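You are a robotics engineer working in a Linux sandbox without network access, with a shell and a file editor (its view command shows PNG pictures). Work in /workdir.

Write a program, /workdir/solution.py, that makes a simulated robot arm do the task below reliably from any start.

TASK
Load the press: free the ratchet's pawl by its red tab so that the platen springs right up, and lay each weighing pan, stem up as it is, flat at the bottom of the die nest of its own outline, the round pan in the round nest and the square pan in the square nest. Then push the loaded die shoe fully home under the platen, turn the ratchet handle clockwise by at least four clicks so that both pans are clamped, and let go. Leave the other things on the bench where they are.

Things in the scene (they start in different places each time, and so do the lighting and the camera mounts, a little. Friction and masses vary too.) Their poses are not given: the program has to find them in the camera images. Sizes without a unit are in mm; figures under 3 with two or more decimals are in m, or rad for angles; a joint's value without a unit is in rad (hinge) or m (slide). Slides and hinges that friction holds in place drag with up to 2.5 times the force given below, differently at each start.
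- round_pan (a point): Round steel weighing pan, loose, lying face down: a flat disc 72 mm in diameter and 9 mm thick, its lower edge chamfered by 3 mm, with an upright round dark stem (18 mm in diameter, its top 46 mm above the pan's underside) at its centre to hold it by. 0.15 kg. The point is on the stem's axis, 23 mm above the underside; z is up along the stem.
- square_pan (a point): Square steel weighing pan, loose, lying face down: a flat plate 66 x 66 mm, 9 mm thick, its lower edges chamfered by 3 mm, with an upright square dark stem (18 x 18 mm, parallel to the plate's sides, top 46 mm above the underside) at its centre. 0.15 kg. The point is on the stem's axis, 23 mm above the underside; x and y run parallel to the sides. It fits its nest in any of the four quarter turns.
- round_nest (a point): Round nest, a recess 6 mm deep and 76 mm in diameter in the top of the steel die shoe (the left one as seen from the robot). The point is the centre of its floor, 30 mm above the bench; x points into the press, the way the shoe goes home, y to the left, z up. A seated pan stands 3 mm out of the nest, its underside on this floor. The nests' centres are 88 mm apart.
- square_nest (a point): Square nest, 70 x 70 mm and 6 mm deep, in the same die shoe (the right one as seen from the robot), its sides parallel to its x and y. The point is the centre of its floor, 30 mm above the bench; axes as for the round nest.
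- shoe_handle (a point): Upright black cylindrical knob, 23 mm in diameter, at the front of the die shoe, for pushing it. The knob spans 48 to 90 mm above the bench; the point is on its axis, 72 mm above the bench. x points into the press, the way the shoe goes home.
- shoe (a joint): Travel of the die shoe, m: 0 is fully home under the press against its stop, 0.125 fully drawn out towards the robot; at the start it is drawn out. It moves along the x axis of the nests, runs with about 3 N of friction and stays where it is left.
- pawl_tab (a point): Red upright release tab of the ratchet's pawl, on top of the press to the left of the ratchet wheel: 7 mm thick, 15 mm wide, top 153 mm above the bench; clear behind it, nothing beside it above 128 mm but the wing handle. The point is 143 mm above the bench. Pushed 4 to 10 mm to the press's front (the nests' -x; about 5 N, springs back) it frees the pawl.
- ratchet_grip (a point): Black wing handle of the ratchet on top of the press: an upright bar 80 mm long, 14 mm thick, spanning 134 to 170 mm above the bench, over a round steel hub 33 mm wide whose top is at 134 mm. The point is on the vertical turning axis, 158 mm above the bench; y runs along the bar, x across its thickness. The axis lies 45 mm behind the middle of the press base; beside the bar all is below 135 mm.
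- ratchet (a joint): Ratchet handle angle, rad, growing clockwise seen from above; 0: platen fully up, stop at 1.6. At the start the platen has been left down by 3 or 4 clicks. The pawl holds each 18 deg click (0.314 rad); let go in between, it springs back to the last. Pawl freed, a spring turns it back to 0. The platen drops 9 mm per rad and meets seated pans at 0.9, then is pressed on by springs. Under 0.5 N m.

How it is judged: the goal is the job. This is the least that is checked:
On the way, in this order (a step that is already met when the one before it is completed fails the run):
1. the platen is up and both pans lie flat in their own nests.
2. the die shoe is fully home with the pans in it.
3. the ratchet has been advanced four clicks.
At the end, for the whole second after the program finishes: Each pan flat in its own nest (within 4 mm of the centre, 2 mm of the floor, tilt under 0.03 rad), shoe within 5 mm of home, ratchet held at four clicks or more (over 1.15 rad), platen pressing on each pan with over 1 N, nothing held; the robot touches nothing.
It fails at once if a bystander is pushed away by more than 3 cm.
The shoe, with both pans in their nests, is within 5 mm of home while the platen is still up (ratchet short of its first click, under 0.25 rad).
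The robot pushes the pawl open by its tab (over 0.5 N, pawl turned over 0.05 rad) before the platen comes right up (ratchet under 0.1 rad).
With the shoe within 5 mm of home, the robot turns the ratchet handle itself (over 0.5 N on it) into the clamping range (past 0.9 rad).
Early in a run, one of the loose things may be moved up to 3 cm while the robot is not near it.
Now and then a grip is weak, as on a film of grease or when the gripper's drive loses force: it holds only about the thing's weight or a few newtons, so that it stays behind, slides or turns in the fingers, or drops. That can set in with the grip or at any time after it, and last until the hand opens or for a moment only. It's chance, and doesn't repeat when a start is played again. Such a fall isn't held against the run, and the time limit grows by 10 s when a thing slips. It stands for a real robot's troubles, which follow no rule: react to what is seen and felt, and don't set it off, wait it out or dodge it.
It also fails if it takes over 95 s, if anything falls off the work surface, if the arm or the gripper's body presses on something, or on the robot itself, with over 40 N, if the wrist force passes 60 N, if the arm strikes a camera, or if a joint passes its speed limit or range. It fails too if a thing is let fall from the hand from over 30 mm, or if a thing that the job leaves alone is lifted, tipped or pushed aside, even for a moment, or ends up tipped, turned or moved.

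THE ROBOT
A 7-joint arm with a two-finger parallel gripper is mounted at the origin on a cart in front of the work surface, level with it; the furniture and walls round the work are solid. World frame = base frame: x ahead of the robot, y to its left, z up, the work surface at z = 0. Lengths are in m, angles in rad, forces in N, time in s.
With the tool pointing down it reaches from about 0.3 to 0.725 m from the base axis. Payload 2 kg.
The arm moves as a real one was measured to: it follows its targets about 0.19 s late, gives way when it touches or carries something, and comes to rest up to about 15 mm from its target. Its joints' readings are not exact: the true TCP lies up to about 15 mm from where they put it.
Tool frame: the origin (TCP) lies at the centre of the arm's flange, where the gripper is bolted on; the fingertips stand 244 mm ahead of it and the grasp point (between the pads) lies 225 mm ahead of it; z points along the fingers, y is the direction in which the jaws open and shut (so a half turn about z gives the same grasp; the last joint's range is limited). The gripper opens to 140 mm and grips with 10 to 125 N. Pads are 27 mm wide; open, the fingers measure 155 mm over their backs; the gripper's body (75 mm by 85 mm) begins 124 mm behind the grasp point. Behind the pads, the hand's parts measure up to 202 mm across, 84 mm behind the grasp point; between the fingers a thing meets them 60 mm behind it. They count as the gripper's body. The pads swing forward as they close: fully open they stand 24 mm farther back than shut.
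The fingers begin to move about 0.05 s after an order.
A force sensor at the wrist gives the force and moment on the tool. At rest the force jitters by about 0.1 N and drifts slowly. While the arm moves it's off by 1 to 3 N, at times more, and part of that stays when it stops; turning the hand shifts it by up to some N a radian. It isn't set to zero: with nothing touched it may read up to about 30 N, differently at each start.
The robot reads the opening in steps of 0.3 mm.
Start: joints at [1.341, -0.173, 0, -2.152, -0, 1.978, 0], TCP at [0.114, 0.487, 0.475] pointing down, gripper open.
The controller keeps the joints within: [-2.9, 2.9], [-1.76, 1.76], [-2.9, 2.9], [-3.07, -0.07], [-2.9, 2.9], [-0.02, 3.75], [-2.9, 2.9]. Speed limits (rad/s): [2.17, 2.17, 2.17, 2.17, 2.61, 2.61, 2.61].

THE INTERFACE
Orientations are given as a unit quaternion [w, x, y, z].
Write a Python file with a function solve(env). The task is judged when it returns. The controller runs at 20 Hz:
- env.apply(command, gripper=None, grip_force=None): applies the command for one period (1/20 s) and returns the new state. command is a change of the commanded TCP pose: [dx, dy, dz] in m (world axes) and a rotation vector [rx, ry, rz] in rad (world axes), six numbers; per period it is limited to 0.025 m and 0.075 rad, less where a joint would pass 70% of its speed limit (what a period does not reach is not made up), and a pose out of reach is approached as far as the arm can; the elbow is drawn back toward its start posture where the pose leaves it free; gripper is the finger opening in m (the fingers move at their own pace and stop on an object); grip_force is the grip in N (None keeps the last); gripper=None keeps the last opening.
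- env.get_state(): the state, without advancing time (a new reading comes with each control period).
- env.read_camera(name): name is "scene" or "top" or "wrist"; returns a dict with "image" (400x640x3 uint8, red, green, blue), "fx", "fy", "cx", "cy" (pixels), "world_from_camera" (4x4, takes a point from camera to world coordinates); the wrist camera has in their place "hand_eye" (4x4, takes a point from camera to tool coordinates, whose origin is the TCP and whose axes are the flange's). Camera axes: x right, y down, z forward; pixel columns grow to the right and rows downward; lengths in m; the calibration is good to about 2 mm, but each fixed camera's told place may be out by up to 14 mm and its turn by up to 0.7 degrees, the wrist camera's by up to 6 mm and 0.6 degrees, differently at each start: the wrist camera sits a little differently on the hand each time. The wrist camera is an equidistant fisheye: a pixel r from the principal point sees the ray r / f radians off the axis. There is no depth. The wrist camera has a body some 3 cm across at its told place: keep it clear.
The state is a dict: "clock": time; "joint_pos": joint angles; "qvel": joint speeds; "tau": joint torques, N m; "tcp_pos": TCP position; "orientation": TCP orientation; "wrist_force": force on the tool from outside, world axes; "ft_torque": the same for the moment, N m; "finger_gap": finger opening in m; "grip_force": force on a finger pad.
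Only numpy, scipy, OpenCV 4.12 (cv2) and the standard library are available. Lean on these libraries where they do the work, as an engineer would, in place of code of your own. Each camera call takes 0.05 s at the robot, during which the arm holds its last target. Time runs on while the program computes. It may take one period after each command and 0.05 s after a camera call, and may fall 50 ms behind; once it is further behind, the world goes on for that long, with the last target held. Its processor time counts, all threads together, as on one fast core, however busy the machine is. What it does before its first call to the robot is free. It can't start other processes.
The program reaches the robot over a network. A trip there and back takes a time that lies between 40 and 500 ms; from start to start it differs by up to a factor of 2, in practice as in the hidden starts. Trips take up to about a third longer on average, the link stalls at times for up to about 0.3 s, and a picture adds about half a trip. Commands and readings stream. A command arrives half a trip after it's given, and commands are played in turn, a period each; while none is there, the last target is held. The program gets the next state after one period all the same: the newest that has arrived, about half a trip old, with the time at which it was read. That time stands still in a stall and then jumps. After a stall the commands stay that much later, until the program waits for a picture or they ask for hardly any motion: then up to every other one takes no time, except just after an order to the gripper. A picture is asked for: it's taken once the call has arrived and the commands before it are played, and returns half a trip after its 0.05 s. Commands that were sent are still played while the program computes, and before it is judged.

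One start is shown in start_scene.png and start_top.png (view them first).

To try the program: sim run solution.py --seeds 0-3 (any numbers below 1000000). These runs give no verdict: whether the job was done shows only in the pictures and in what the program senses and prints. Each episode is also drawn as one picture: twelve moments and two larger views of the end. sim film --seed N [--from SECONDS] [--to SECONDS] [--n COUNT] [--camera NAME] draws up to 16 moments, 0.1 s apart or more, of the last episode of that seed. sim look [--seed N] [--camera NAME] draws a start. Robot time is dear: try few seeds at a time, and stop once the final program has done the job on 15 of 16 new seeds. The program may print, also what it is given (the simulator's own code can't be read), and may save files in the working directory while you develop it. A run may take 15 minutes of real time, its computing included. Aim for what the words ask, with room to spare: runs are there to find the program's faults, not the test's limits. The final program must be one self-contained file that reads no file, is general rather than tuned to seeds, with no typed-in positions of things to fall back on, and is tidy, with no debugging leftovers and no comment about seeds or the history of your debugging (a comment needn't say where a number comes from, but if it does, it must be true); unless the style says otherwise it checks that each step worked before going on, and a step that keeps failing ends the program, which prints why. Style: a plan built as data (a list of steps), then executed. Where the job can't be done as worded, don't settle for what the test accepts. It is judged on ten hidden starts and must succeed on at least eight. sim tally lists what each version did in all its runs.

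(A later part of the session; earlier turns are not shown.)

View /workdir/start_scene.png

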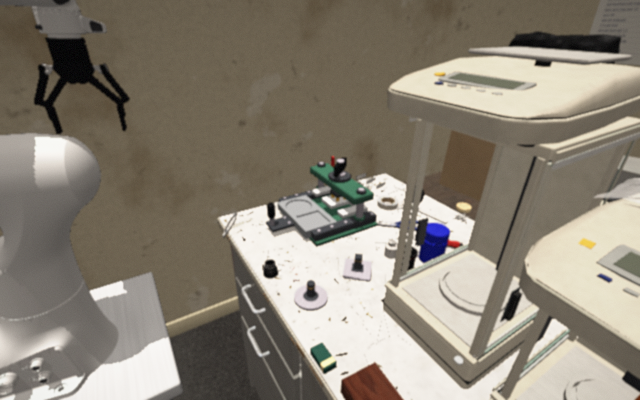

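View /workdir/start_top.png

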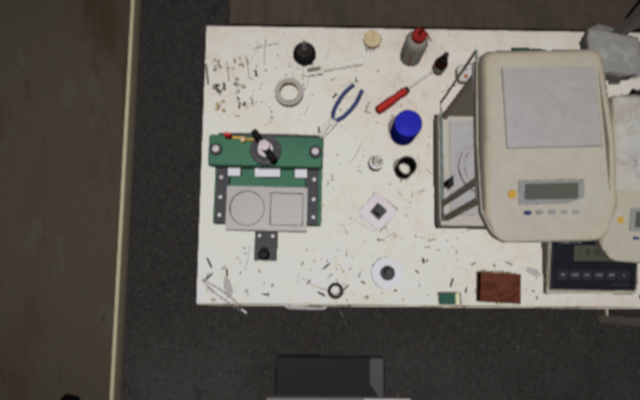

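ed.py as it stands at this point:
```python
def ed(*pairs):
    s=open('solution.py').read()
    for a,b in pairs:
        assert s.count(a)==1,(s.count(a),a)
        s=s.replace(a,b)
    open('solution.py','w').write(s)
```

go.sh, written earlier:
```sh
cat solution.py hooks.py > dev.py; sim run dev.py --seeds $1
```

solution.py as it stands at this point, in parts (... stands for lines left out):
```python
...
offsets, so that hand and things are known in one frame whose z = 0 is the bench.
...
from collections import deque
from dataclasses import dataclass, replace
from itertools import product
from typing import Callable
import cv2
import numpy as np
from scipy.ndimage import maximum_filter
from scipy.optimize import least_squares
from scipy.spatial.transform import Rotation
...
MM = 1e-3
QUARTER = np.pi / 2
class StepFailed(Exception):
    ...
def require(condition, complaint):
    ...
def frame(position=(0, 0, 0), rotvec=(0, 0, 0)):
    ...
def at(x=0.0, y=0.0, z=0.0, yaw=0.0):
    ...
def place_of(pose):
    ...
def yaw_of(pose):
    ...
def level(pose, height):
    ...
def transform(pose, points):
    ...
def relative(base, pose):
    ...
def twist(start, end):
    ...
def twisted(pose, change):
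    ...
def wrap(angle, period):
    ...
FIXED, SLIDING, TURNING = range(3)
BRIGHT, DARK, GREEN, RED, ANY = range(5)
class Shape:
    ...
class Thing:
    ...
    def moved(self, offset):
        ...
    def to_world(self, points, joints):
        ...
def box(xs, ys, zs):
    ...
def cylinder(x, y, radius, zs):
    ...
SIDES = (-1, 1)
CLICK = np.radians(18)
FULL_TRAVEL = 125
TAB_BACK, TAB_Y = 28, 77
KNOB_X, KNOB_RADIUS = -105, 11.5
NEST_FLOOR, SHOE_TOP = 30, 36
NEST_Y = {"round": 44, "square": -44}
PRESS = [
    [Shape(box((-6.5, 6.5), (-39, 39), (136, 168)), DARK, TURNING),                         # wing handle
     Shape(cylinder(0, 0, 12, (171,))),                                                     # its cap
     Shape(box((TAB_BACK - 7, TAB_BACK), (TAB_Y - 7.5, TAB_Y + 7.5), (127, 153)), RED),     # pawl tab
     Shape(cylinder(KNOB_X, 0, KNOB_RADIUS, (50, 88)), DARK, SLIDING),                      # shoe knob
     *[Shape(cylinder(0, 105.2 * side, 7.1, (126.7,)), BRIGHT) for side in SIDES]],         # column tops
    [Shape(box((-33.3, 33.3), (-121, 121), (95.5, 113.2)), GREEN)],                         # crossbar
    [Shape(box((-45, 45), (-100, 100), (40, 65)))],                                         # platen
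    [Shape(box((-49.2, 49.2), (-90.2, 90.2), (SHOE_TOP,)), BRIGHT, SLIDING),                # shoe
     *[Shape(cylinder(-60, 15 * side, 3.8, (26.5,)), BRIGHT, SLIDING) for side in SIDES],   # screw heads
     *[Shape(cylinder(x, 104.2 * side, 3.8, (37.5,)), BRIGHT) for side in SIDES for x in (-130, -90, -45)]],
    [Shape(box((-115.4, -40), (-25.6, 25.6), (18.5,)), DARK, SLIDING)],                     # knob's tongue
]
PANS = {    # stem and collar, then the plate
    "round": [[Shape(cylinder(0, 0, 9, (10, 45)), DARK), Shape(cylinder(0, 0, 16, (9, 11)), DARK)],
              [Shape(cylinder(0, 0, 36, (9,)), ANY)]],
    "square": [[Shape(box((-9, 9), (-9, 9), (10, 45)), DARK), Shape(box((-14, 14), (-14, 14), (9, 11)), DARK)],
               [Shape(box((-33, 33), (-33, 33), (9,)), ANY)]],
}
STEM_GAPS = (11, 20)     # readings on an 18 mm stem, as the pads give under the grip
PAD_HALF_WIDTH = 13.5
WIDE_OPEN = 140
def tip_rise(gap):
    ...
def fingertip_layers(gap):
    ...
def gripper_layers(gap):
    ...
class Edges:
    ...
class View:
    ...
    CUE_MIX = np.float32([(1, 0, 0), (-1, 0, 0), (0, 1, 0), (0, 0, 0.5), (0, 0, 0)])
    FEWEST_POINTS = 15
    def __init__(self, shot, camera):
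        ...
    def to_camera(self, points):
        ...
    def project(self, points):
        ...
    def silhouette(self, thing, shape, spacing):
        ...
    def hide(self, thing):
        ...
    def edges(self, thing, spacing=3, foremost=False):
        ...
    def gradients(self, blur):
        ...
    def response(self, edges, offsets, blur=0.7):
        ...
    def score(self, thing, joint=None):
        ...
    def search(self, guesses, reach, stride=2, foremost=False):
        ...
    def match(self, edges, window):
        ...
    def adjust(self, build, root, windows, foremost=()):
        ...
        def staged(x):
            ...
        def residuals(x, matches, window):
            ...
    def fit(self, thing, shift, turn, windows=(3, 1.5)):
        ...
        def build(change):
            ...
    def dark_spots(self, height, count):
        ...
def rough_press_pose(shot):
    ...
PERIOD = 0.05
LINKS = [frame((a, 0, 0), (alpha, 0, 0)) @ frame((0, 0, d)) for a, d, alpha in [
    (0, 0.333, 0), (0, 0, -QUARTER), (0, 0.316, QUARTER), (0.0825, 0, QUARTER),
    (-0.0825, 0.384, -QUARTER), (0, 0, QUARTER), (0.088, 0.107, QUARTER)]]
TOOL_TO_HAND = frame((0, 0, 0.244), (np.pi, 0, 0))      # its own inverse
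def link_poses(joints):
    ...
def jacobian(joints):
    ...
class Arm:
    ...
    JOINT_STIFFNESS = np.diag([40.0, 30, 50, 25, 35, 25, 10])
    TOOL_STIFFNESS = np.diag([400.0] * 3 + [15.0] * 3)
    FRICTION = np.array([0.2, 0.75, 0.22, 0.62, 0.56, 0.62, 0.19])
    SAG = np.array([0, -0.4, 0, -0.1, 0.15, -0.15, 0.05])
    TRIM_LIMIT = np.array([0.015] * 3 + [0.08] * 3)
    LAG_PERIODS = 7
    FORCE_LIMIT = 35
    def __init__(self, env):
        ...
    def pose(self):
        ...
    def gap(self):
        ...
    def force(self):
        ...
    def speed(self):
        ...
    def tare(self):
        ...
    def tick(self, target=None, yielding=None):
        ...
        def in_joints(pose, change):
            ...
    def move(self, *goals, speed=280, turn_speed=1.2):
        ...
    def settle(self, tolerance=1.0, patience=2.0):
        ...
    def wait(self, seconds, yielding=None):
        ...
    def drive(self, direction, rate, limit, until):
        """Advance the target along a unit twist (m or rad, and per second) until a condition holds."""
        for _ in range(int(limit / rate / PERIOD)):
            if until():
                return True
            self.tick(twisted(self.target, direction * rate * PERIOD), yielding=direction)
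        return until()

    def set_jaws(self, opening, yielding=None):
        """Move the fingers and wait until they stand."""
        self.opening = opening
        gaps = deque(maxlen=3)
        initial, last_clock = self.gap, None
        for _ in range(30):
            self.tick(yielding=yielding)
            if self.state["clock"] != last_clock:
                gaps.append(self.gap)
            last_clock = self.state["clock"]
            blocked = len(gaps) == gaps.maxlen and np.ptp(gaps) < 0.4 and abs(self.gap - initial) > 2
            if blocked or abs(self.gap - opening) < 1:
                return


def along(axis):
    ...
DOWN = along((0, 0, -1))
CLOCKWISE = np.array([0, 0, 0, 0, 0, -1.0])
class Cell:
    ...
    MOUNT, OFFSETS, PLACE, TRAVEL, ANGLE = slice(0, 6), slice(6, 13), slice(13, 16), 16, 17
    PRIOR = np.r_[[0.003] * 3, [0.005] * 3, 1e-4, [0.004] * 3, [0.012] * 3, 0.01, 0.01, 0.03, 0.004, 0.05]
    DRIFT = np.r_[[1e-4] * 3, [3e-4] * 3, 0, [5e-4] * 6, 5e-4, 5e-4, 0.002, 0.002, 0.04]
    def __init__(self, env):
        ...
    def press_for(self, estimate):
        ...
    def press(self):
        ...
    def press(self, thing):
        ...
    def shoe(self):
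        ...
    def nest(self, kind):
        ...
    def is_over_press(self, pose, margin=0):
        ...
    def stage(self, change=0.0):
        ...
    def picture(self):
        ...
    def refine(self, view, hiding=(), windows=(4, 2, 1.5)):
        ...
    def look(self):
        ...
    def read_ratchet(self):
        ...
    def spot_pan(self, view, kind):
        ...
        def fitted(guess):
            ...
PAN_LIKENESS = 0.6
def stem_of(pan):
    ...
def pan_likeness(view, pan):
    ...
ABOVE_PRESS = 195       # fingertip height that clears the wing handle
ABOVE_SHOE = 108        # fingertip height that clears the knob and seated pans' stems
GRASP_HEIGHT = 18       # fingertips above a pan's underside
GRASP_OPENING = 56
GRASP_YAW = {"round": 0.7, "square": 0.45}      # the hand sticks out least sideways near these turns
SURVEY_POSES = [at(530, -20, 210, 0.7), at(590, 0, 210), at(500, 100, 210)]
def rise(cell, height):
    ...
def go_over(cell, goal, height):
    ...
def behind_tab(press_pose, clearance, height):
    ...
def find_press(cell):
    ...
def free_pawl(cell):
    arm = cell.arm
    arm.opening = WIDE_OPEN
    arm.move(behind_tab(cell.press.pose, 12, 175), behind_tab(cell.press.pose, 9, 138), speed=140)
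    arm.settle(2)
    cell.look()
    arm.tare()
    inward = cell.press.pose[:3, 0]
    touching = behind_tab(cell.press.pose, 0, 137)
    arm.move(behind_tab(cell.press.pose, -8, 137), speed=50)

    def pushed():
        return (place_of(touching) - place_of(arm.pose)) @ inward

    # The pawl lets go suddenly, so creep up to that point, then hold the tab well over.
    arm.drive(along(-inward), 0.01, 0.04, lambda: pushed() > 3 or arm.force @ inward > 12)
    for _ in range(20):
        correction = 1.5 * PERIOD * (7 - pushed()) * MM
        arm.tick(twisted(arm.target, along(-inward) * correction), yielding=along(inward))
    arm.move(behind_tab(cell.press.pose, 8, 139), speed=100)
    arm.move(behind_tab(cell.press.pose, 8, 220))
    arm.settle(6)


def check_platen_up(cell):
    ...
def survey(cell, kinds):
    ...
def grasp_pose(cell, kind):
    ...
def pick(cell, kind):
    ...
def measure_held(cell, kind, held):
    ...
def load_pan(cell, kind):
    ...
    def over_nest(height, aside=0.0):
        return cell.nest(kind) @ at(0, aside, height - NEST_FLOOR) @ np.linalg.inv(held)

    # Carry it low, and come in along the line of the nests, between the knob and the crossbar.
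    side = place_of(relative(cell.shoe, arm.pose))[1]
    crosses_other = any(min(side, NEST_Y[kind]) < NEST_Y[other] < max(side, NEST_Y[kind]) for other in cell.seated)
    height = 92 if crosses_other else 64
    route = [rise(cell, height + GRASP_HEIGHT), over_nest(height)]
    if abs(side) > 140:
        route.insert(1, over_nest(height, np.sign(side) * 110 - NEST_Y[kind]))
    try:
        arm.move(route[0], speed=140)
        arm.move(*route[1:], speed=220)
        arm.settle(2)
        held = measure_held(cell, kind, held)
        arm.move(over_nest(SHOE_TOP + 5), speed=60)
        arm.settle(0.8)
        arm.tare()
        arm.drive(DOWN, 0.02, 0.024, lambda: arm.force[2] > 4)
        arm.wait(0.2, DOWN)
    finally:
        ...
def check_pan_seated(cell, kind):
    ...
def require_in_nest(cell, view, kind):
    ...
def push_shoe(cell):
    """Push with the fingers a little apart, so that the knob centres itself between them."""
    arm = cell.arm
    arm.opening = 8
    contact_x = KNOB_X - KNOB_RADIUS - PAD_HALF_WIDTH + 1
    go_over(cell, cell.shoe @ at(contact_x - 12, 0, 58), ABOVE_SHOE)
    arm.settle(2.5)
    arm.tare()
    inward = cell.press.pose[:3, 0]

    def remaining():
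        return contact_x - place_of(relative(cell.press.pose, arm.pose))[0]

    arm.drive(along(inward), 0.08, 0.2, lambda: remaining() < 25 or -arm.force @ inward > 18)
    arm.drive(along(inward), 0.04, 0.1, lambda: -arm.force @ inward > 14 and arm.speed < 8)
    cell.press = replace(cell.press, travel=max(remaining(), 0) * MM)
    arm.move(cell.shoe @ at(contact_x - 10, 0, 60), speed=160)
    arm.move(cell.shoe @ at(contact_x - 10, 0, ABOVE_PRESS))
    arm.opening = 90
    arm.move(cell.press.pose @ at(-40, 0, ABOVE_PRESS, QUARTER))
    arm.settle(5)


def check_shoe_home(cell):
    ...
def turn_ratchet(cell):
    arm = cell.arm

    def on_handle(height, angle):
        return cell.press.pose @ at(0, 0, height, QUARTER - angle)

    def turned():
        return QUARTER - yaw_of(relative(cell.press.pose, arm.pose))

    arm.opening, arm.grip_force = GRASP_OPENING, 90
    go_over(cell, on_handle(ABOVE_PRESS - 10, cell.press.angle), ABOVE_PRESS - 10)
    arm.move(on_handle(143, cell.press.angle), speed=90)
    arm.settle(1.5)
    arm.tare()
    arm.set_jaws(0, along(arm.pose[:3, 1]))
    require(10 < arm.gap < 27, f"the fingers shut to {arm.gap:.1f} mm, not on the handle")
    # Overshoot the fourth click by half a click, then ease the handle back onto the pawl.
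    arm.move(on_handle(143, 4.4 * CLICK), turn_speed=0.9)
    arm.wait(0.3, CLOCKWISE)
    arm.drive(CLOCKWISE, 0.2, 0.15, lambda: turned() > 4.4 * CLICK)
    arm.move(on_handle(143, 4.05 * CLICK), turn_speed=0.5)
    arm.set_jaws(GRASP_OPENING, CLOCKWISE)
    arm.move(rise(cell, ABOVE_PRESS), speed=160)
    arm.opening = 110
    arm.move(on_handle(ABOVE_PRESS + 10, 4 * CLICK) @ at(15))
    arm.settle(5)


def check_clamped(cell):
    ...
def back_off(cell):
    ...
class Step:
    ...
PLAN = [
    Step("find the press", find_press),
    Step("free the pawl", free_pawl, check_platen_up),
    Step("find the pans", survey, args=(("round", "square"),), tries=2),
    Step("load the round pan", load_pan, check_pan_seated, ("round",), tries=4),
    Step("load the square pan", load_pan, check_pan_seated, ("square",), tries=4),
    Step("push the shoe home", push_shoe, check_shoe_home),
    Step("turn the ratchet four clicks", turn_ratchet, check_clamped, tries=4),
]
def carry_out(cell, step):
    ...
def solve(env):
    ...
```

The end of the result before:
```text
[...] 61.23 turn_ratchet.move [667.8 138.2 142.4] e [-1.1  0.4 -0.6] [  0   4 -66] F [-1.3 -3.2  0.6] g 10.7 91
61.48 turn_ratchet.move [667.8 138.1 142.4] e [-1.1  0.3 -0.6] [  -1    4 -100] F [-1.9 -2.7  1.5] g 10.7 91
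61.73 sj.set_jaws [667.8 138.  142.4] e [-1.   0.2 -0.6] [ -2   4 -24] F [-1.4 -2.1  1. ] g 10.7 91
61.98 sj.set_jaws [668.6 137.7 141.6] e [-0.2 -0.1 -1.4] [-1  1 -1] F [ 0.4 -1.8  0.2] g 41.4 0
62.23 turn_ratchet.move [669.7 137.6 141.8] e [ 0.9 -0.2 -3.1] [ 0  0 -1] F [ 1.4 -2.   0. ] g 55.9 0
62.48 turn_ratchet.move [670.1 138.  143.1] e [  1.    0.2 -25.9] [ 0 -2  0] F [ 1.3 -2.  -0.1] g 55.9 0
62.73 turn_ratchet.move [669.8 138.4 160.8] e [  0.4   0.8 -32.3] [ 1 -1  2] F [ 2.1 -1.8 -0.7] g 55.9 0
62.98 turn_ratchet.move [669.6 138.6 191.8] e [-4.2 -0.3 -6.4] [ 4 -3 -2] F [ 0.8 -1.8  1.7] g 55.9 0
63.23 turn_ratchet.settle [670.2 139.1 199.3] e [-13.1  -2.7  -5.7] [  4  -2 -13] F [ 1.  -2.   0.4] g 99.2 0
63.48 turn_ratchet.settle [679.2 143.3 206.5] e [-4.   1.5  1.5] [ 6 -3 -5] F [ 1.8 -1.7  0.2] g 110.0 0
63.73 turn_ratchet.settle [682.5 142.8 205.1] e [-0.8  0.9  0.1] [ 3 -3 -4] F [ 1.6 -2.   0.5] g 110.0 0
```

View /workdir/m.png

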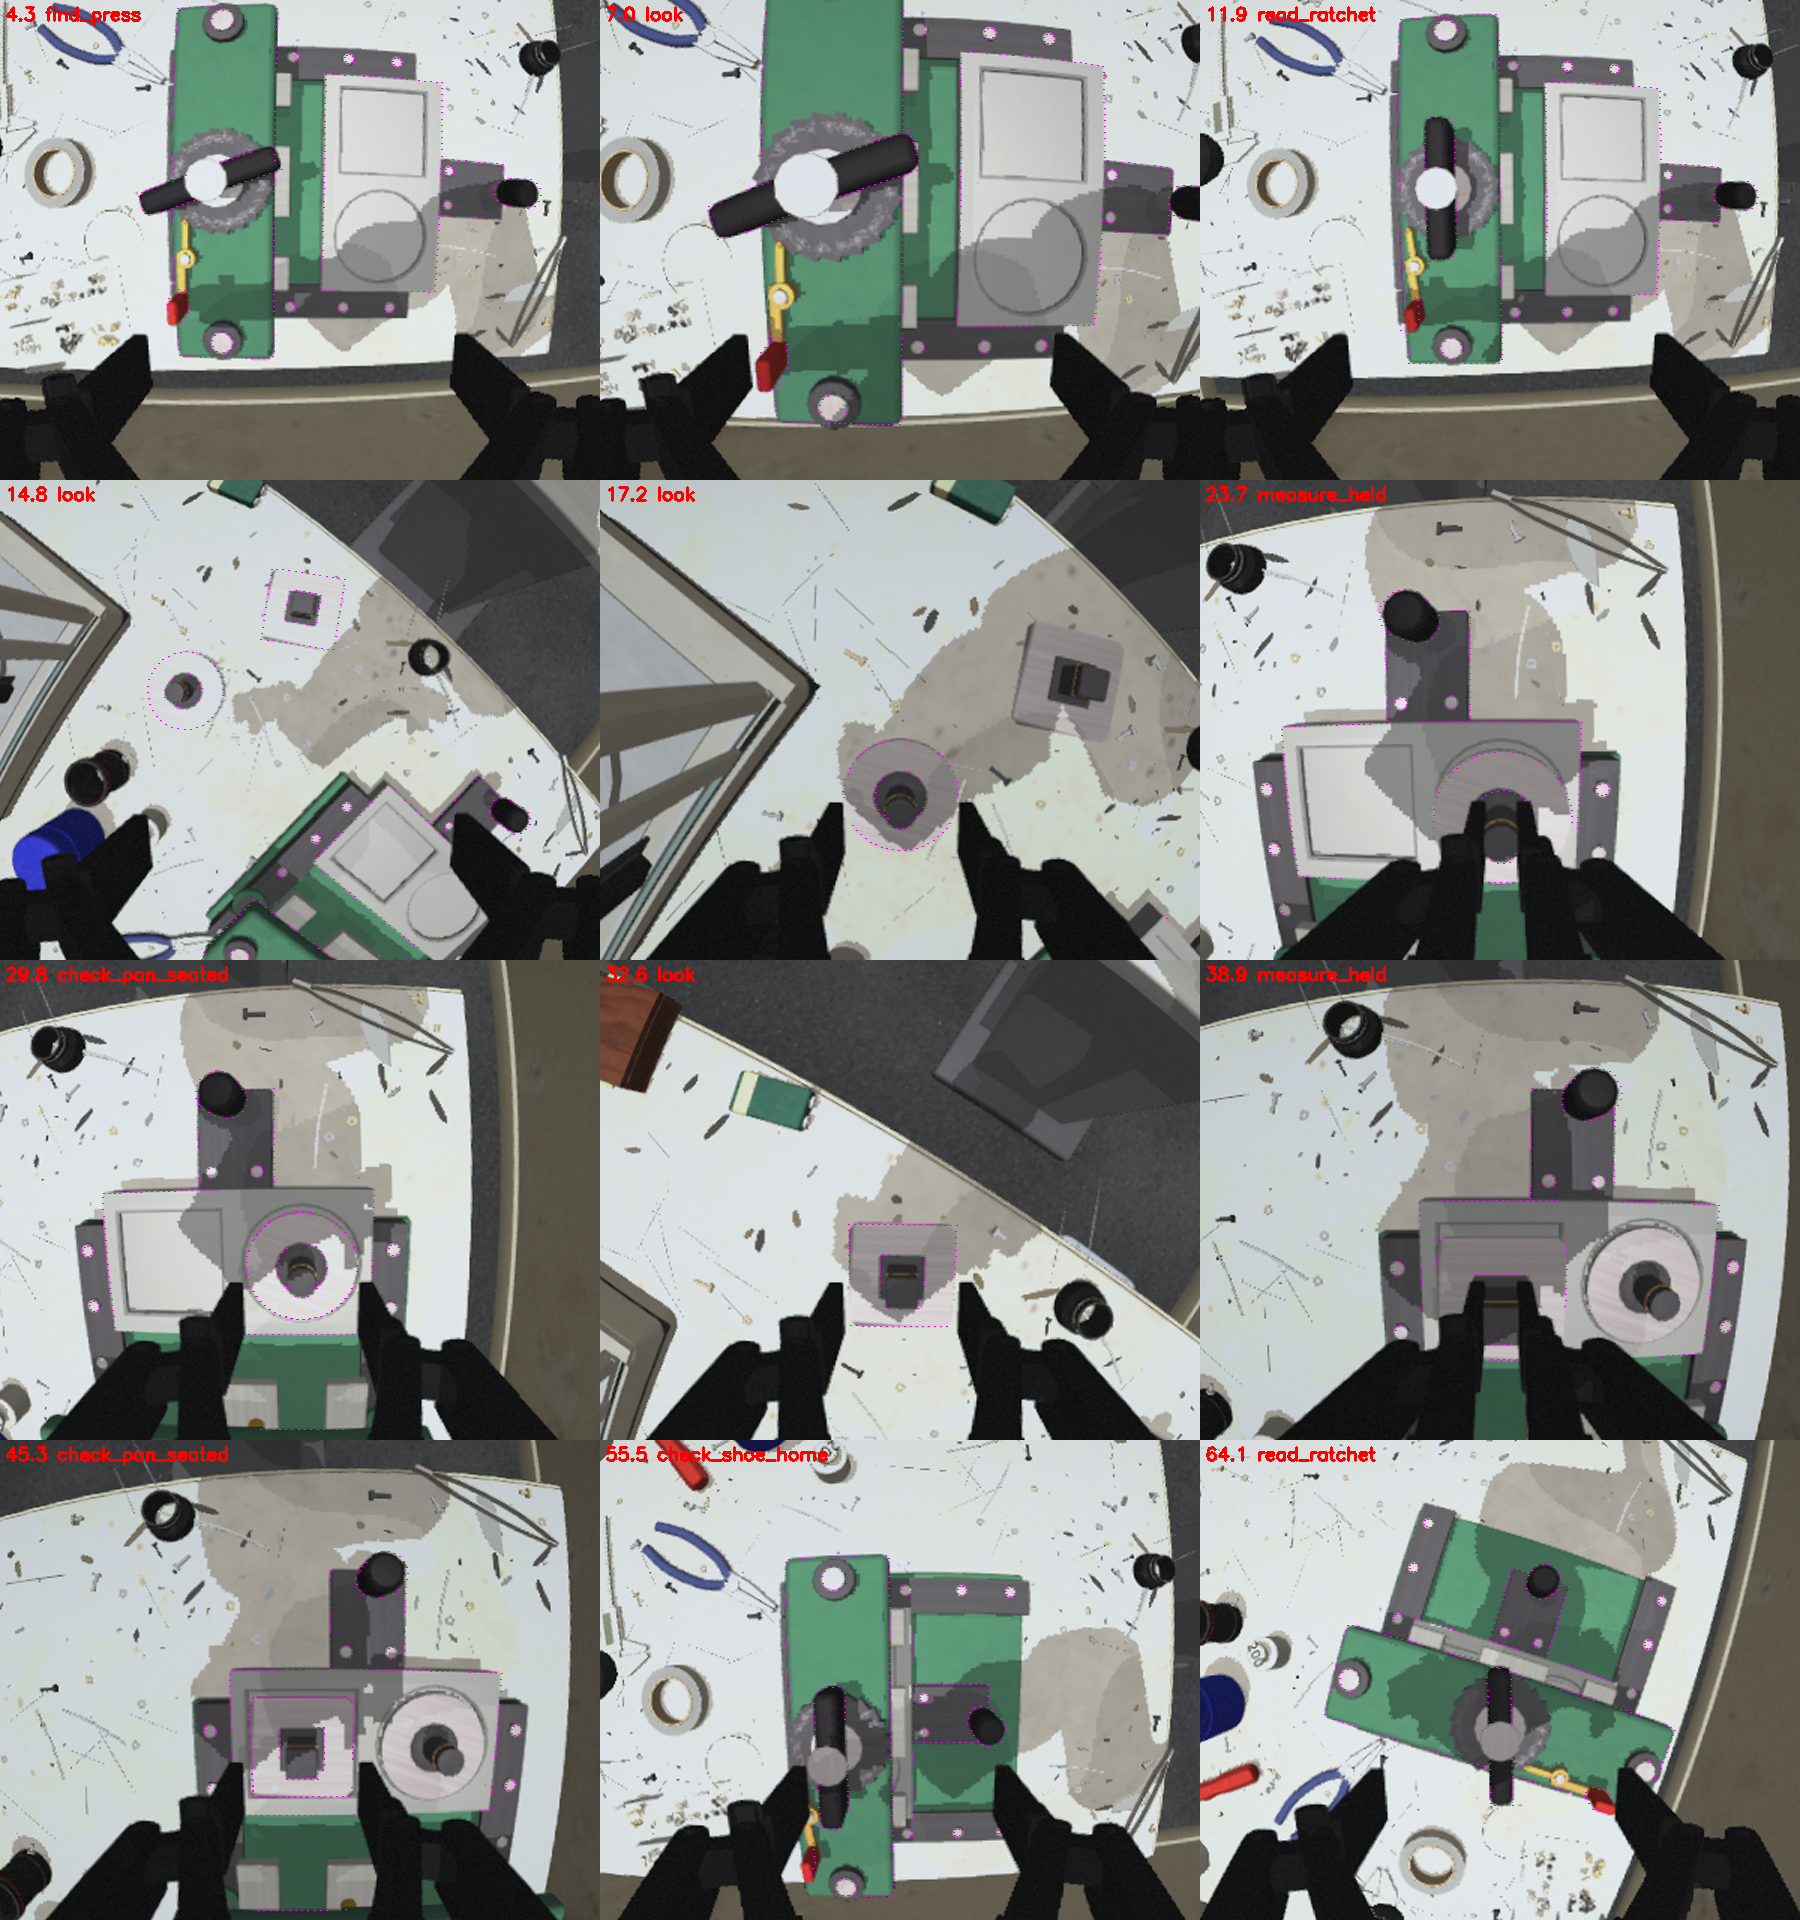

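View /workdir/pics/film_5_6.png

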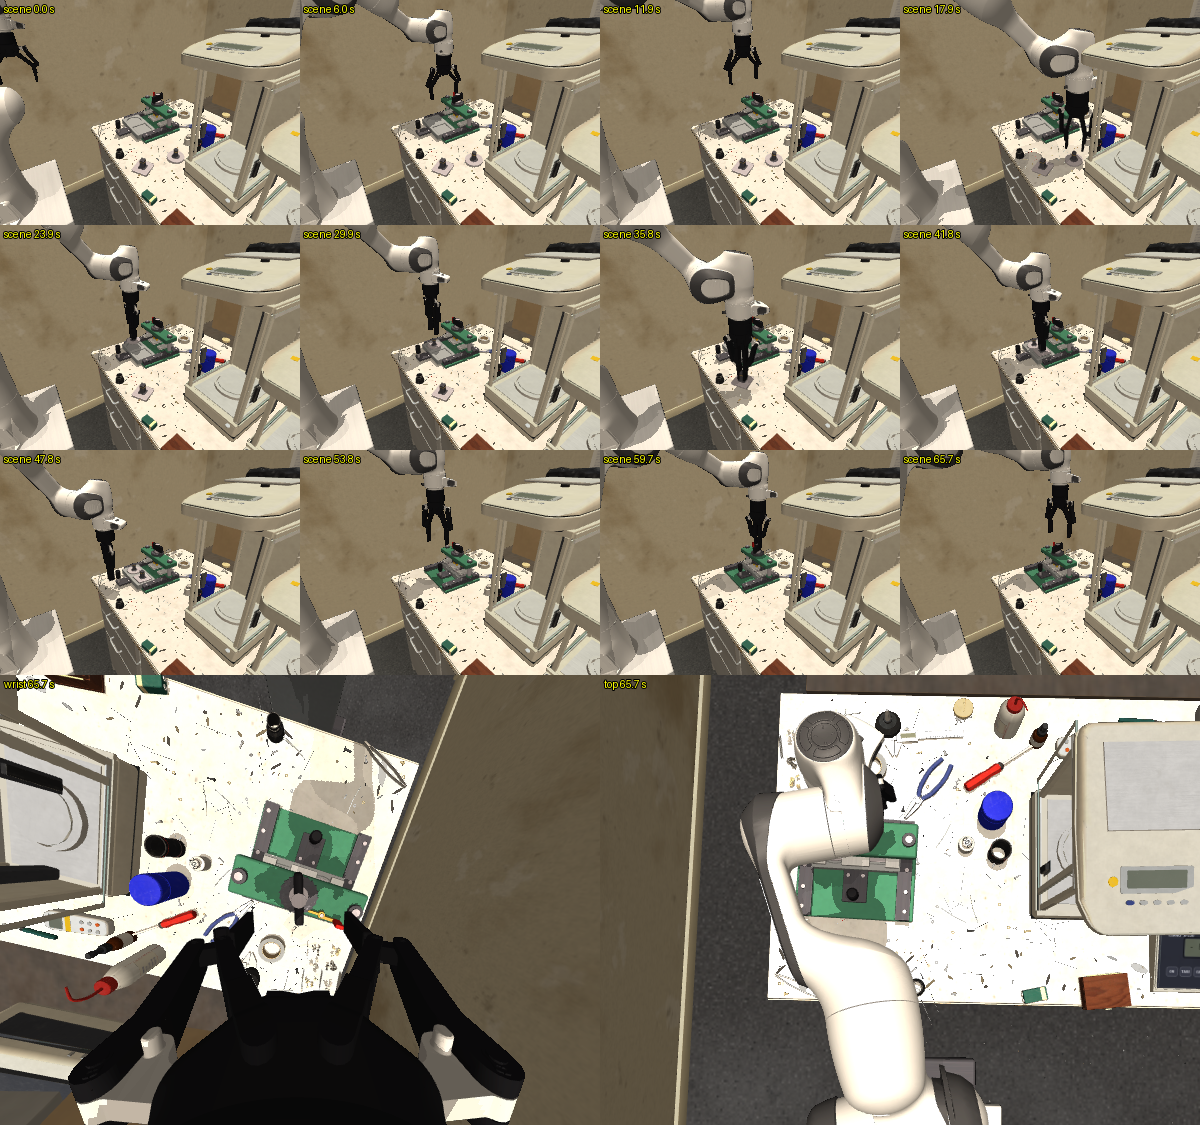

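```bash
cd /workdir; python3 - <<'E'
from ed import ed
ed(("10 < arm.gap < 27","6 < arm.gap < 20"),
("        arm.drive(DOWN, 0.02, 0.024, lambda: arm.force[2] > 4)\n        arm.wait(0.2, DOWN)\n",
 "        arm.drive(DOWN, 0.02, 0.024, lambda: arm.force[2] > 3.5)\n        arm.ease(DOWN, 2 * MM)\n        arm.wait(0.25, DOWN)\n"),
('''    def set_jaws(''','''    def ease(self, direction, lead):
        """Push less hard: draw the target back along a direction until it leads the hand by `lead` m."""
        excess = twist(self.pose, self.target) @ direction - lead
        self.tick(twisted(self.target, -direction * max(excess, 0)), yielding=direction)

    def set_jaws('''),
("    for _ in range(20):\n","    arm.ease(along(-inward), 10 * MM)\n    for _ in range(18):\n"),
("    arm.drive(along(inward), 0.04, 0.1, lambda: -arm.force @ inward > 14 and arm.speed < 8)\n",
 "    drag = -arm.force @ inward\n    arm.drive(along(inward), 0.04, 0.1, lambda: -arm.force @ inward > drag + 6 and arm.speed < 8)\n    arm.ease(along(inward), 35 * MM)\n"),
)
E
sh go.sh 0-3
```

```text
seed 0: ran (66.43 s, 2.5 s of it while the program computed)
  peaks (forces smoothed over 0.04 s; joint_speed as a share of its limit): {'wrist_N': 18.89, 'joint_speed': 0.51}
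  printed:
      3.9 s  find the press: done
     12.4 s  free the pawl: done
     15.0 s  find the pans: done
       held [  0.    0.  -18.4] [  0.4  -0.2 -19.5] [ 0.  -1.4  0. ] gap 14.2 grip 64
       release [ 1.  -0.1  2.5] [-0.  -0.1 -0.1] [-2.  -0.5  6.3]
       seated round [1.3 0.1] 0.0 deg score 0.99
     30.5 s  load the round pan: done
       held [ -0.    0.  -17.6] [  0.6  -0.1 -17.1] [ 0.  -0.7 -0. ] gap 15.5 grip 61
       release [1.3 0.1 0.9] [-0.1 -0.2 -0.1] [-2.  -0.7  6.7]
       seated square [1.3 0.2] 0.3 deg score 1.00
     46.6 s  load the square pan: done
     56.2 s  push the shoe home: done
     64.8 s  turn the ratchet four clicks: done
    The press is loaded and clamped.
    d/r9963102.pkl
seed 1: ran (65.46 s, 2.75 s of it while the program computed)
  peaks (forces smoothed over 0.04 s; joint_speed as a share of its limit): {'wrist_N': 17.25, 'joint_speed': 0.45}
  printed:
      3.7 s  find the press: done
     11.9 s  free the pawl: done
     14.5 s  find the pans: done
       held [ -0.9   0.  -18.2] [ -0.   -0.2 -18. ] [-0.  -0.2 -0. ] gap 14.5 grip 60
       release [ 1.3 -0.1  0.1] [-0.1 -0.3 -0.1] [-1.1  0.   5.2]
       seated round [ 1. -0.] 0.0 deg score 0.99
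     30.1 s  load the round pan: done
       held [  0.    0.  -17.8] [  0.8  -0.3 -17.3] [ 0.  -0.6 -0.5] gap 15.5 grip 62
       release [ 1.6 -0.6  1.3] [-0.1 -0.  -0. ] [-1.2 -0.8  3.7]
       seated square [ 1.9 -0.4] -0.0 deg score 0.99
     45.9 s  load the square pan: done
     55.1 s  push the shoe home: done
     63.9 s  turn the ratchet four clicks: done
    The press is loaded and clamped.
    d/r8230594.pkl
seed 2: ran (65.46 s, 2.34 s of it while the program computed)
  peaks (forces smoothed over 0.04 s; joint_speed as a share of its limit): {'wrist_N': 16.68, 'joint_speed': 0.49}
  printed:
      3.8 s  find the press: done
     12.4 s  free the pawl: done
     14.8 s  find the pans: done
       held [ -0.2   0.  -17.6] [  0.6  -0.2 -17.4] [ 0.  -0.8 -0. ] gap 14.9 grip 60
       release [ 1.2 -0.3  0.3] [-0.1 -0.1 -0. ] [-1.7  0.1  6.8]
       seated round [0.7 0.3] -0.0 deg score 1.00
     30.5 s  load the round pan: done
       held [ -0.3   0.  -18.2] [  0.3   1.2 -18.1] [ 0.  -0.5 -0.9] gap 15.5 grip 62
       release [ 1.4 -0.4  0.4] [-0.1 -0.3 -0. ] [-0.9 -0.6  3.5]
       seated square [ 1.2 -1.7] -0.4 deg score 1.00
     45.1 s  load the square pan: done
     54.6 s  push the shoe home: done
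     63.8 s  turn the ratchet four clicks: done
    The press is loaded and clamped.
    d/r5976411.pkl
seed 3: ran (63.65 s, 3.11 s of it while the program computed)
  peaks (forces smoothed over 0.04 s; joint_speed as a share of its limit): {'wrist_N': 19.49, 'joint_speed': 0.51}
  printed:
      3.9 s  find the press: done
     11.8 s  free the pawl: done
     14.4 s  find the pans: done
       held [ -0.2   0.  -18. ] [  0.   -0.2 -16.8] [ 0.  -0.5  0. ] gap 14.9 grip 60
       release [ 1.1 -0.7  6.1] [-0.1 -0.3 -0. ] [-0.9 -0.8  3.1]
       seated round [ 1.2 -0.6] 0.0 deg score 1.00
     29.3 s  load the round pan: done
       held [ -0.1   0.  -17.7] [  1.1  -0.1 -18.1] [ 0.  -0.5  0.2] gap 15.5 grip 62
       release [ 2.2 -0.4  0.4] [-0.1 -0.4  0. ] [-1.  -0.1  4.3]
       seated square [ 1.8 -0.4] -0.3 deg score 1.00
     43.9 s  load the square pan: done
     53.3 s  push the shoe home: done
     62.1 s  turn the ratchet four clicks: done
    The press is loaded and clamped.
    d/r8882586.pkl
seed 0 drawn, picture: /workdir/pics/film_9_0.png
seed 1 drawn, picture: /workdir/pics/film_9_1.png
seed 2 drawn, picture: /workdir/pics/film_9_2.png
seed 3 drawn, picture: /workdir/pics/film_9_3.png
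4 run
```

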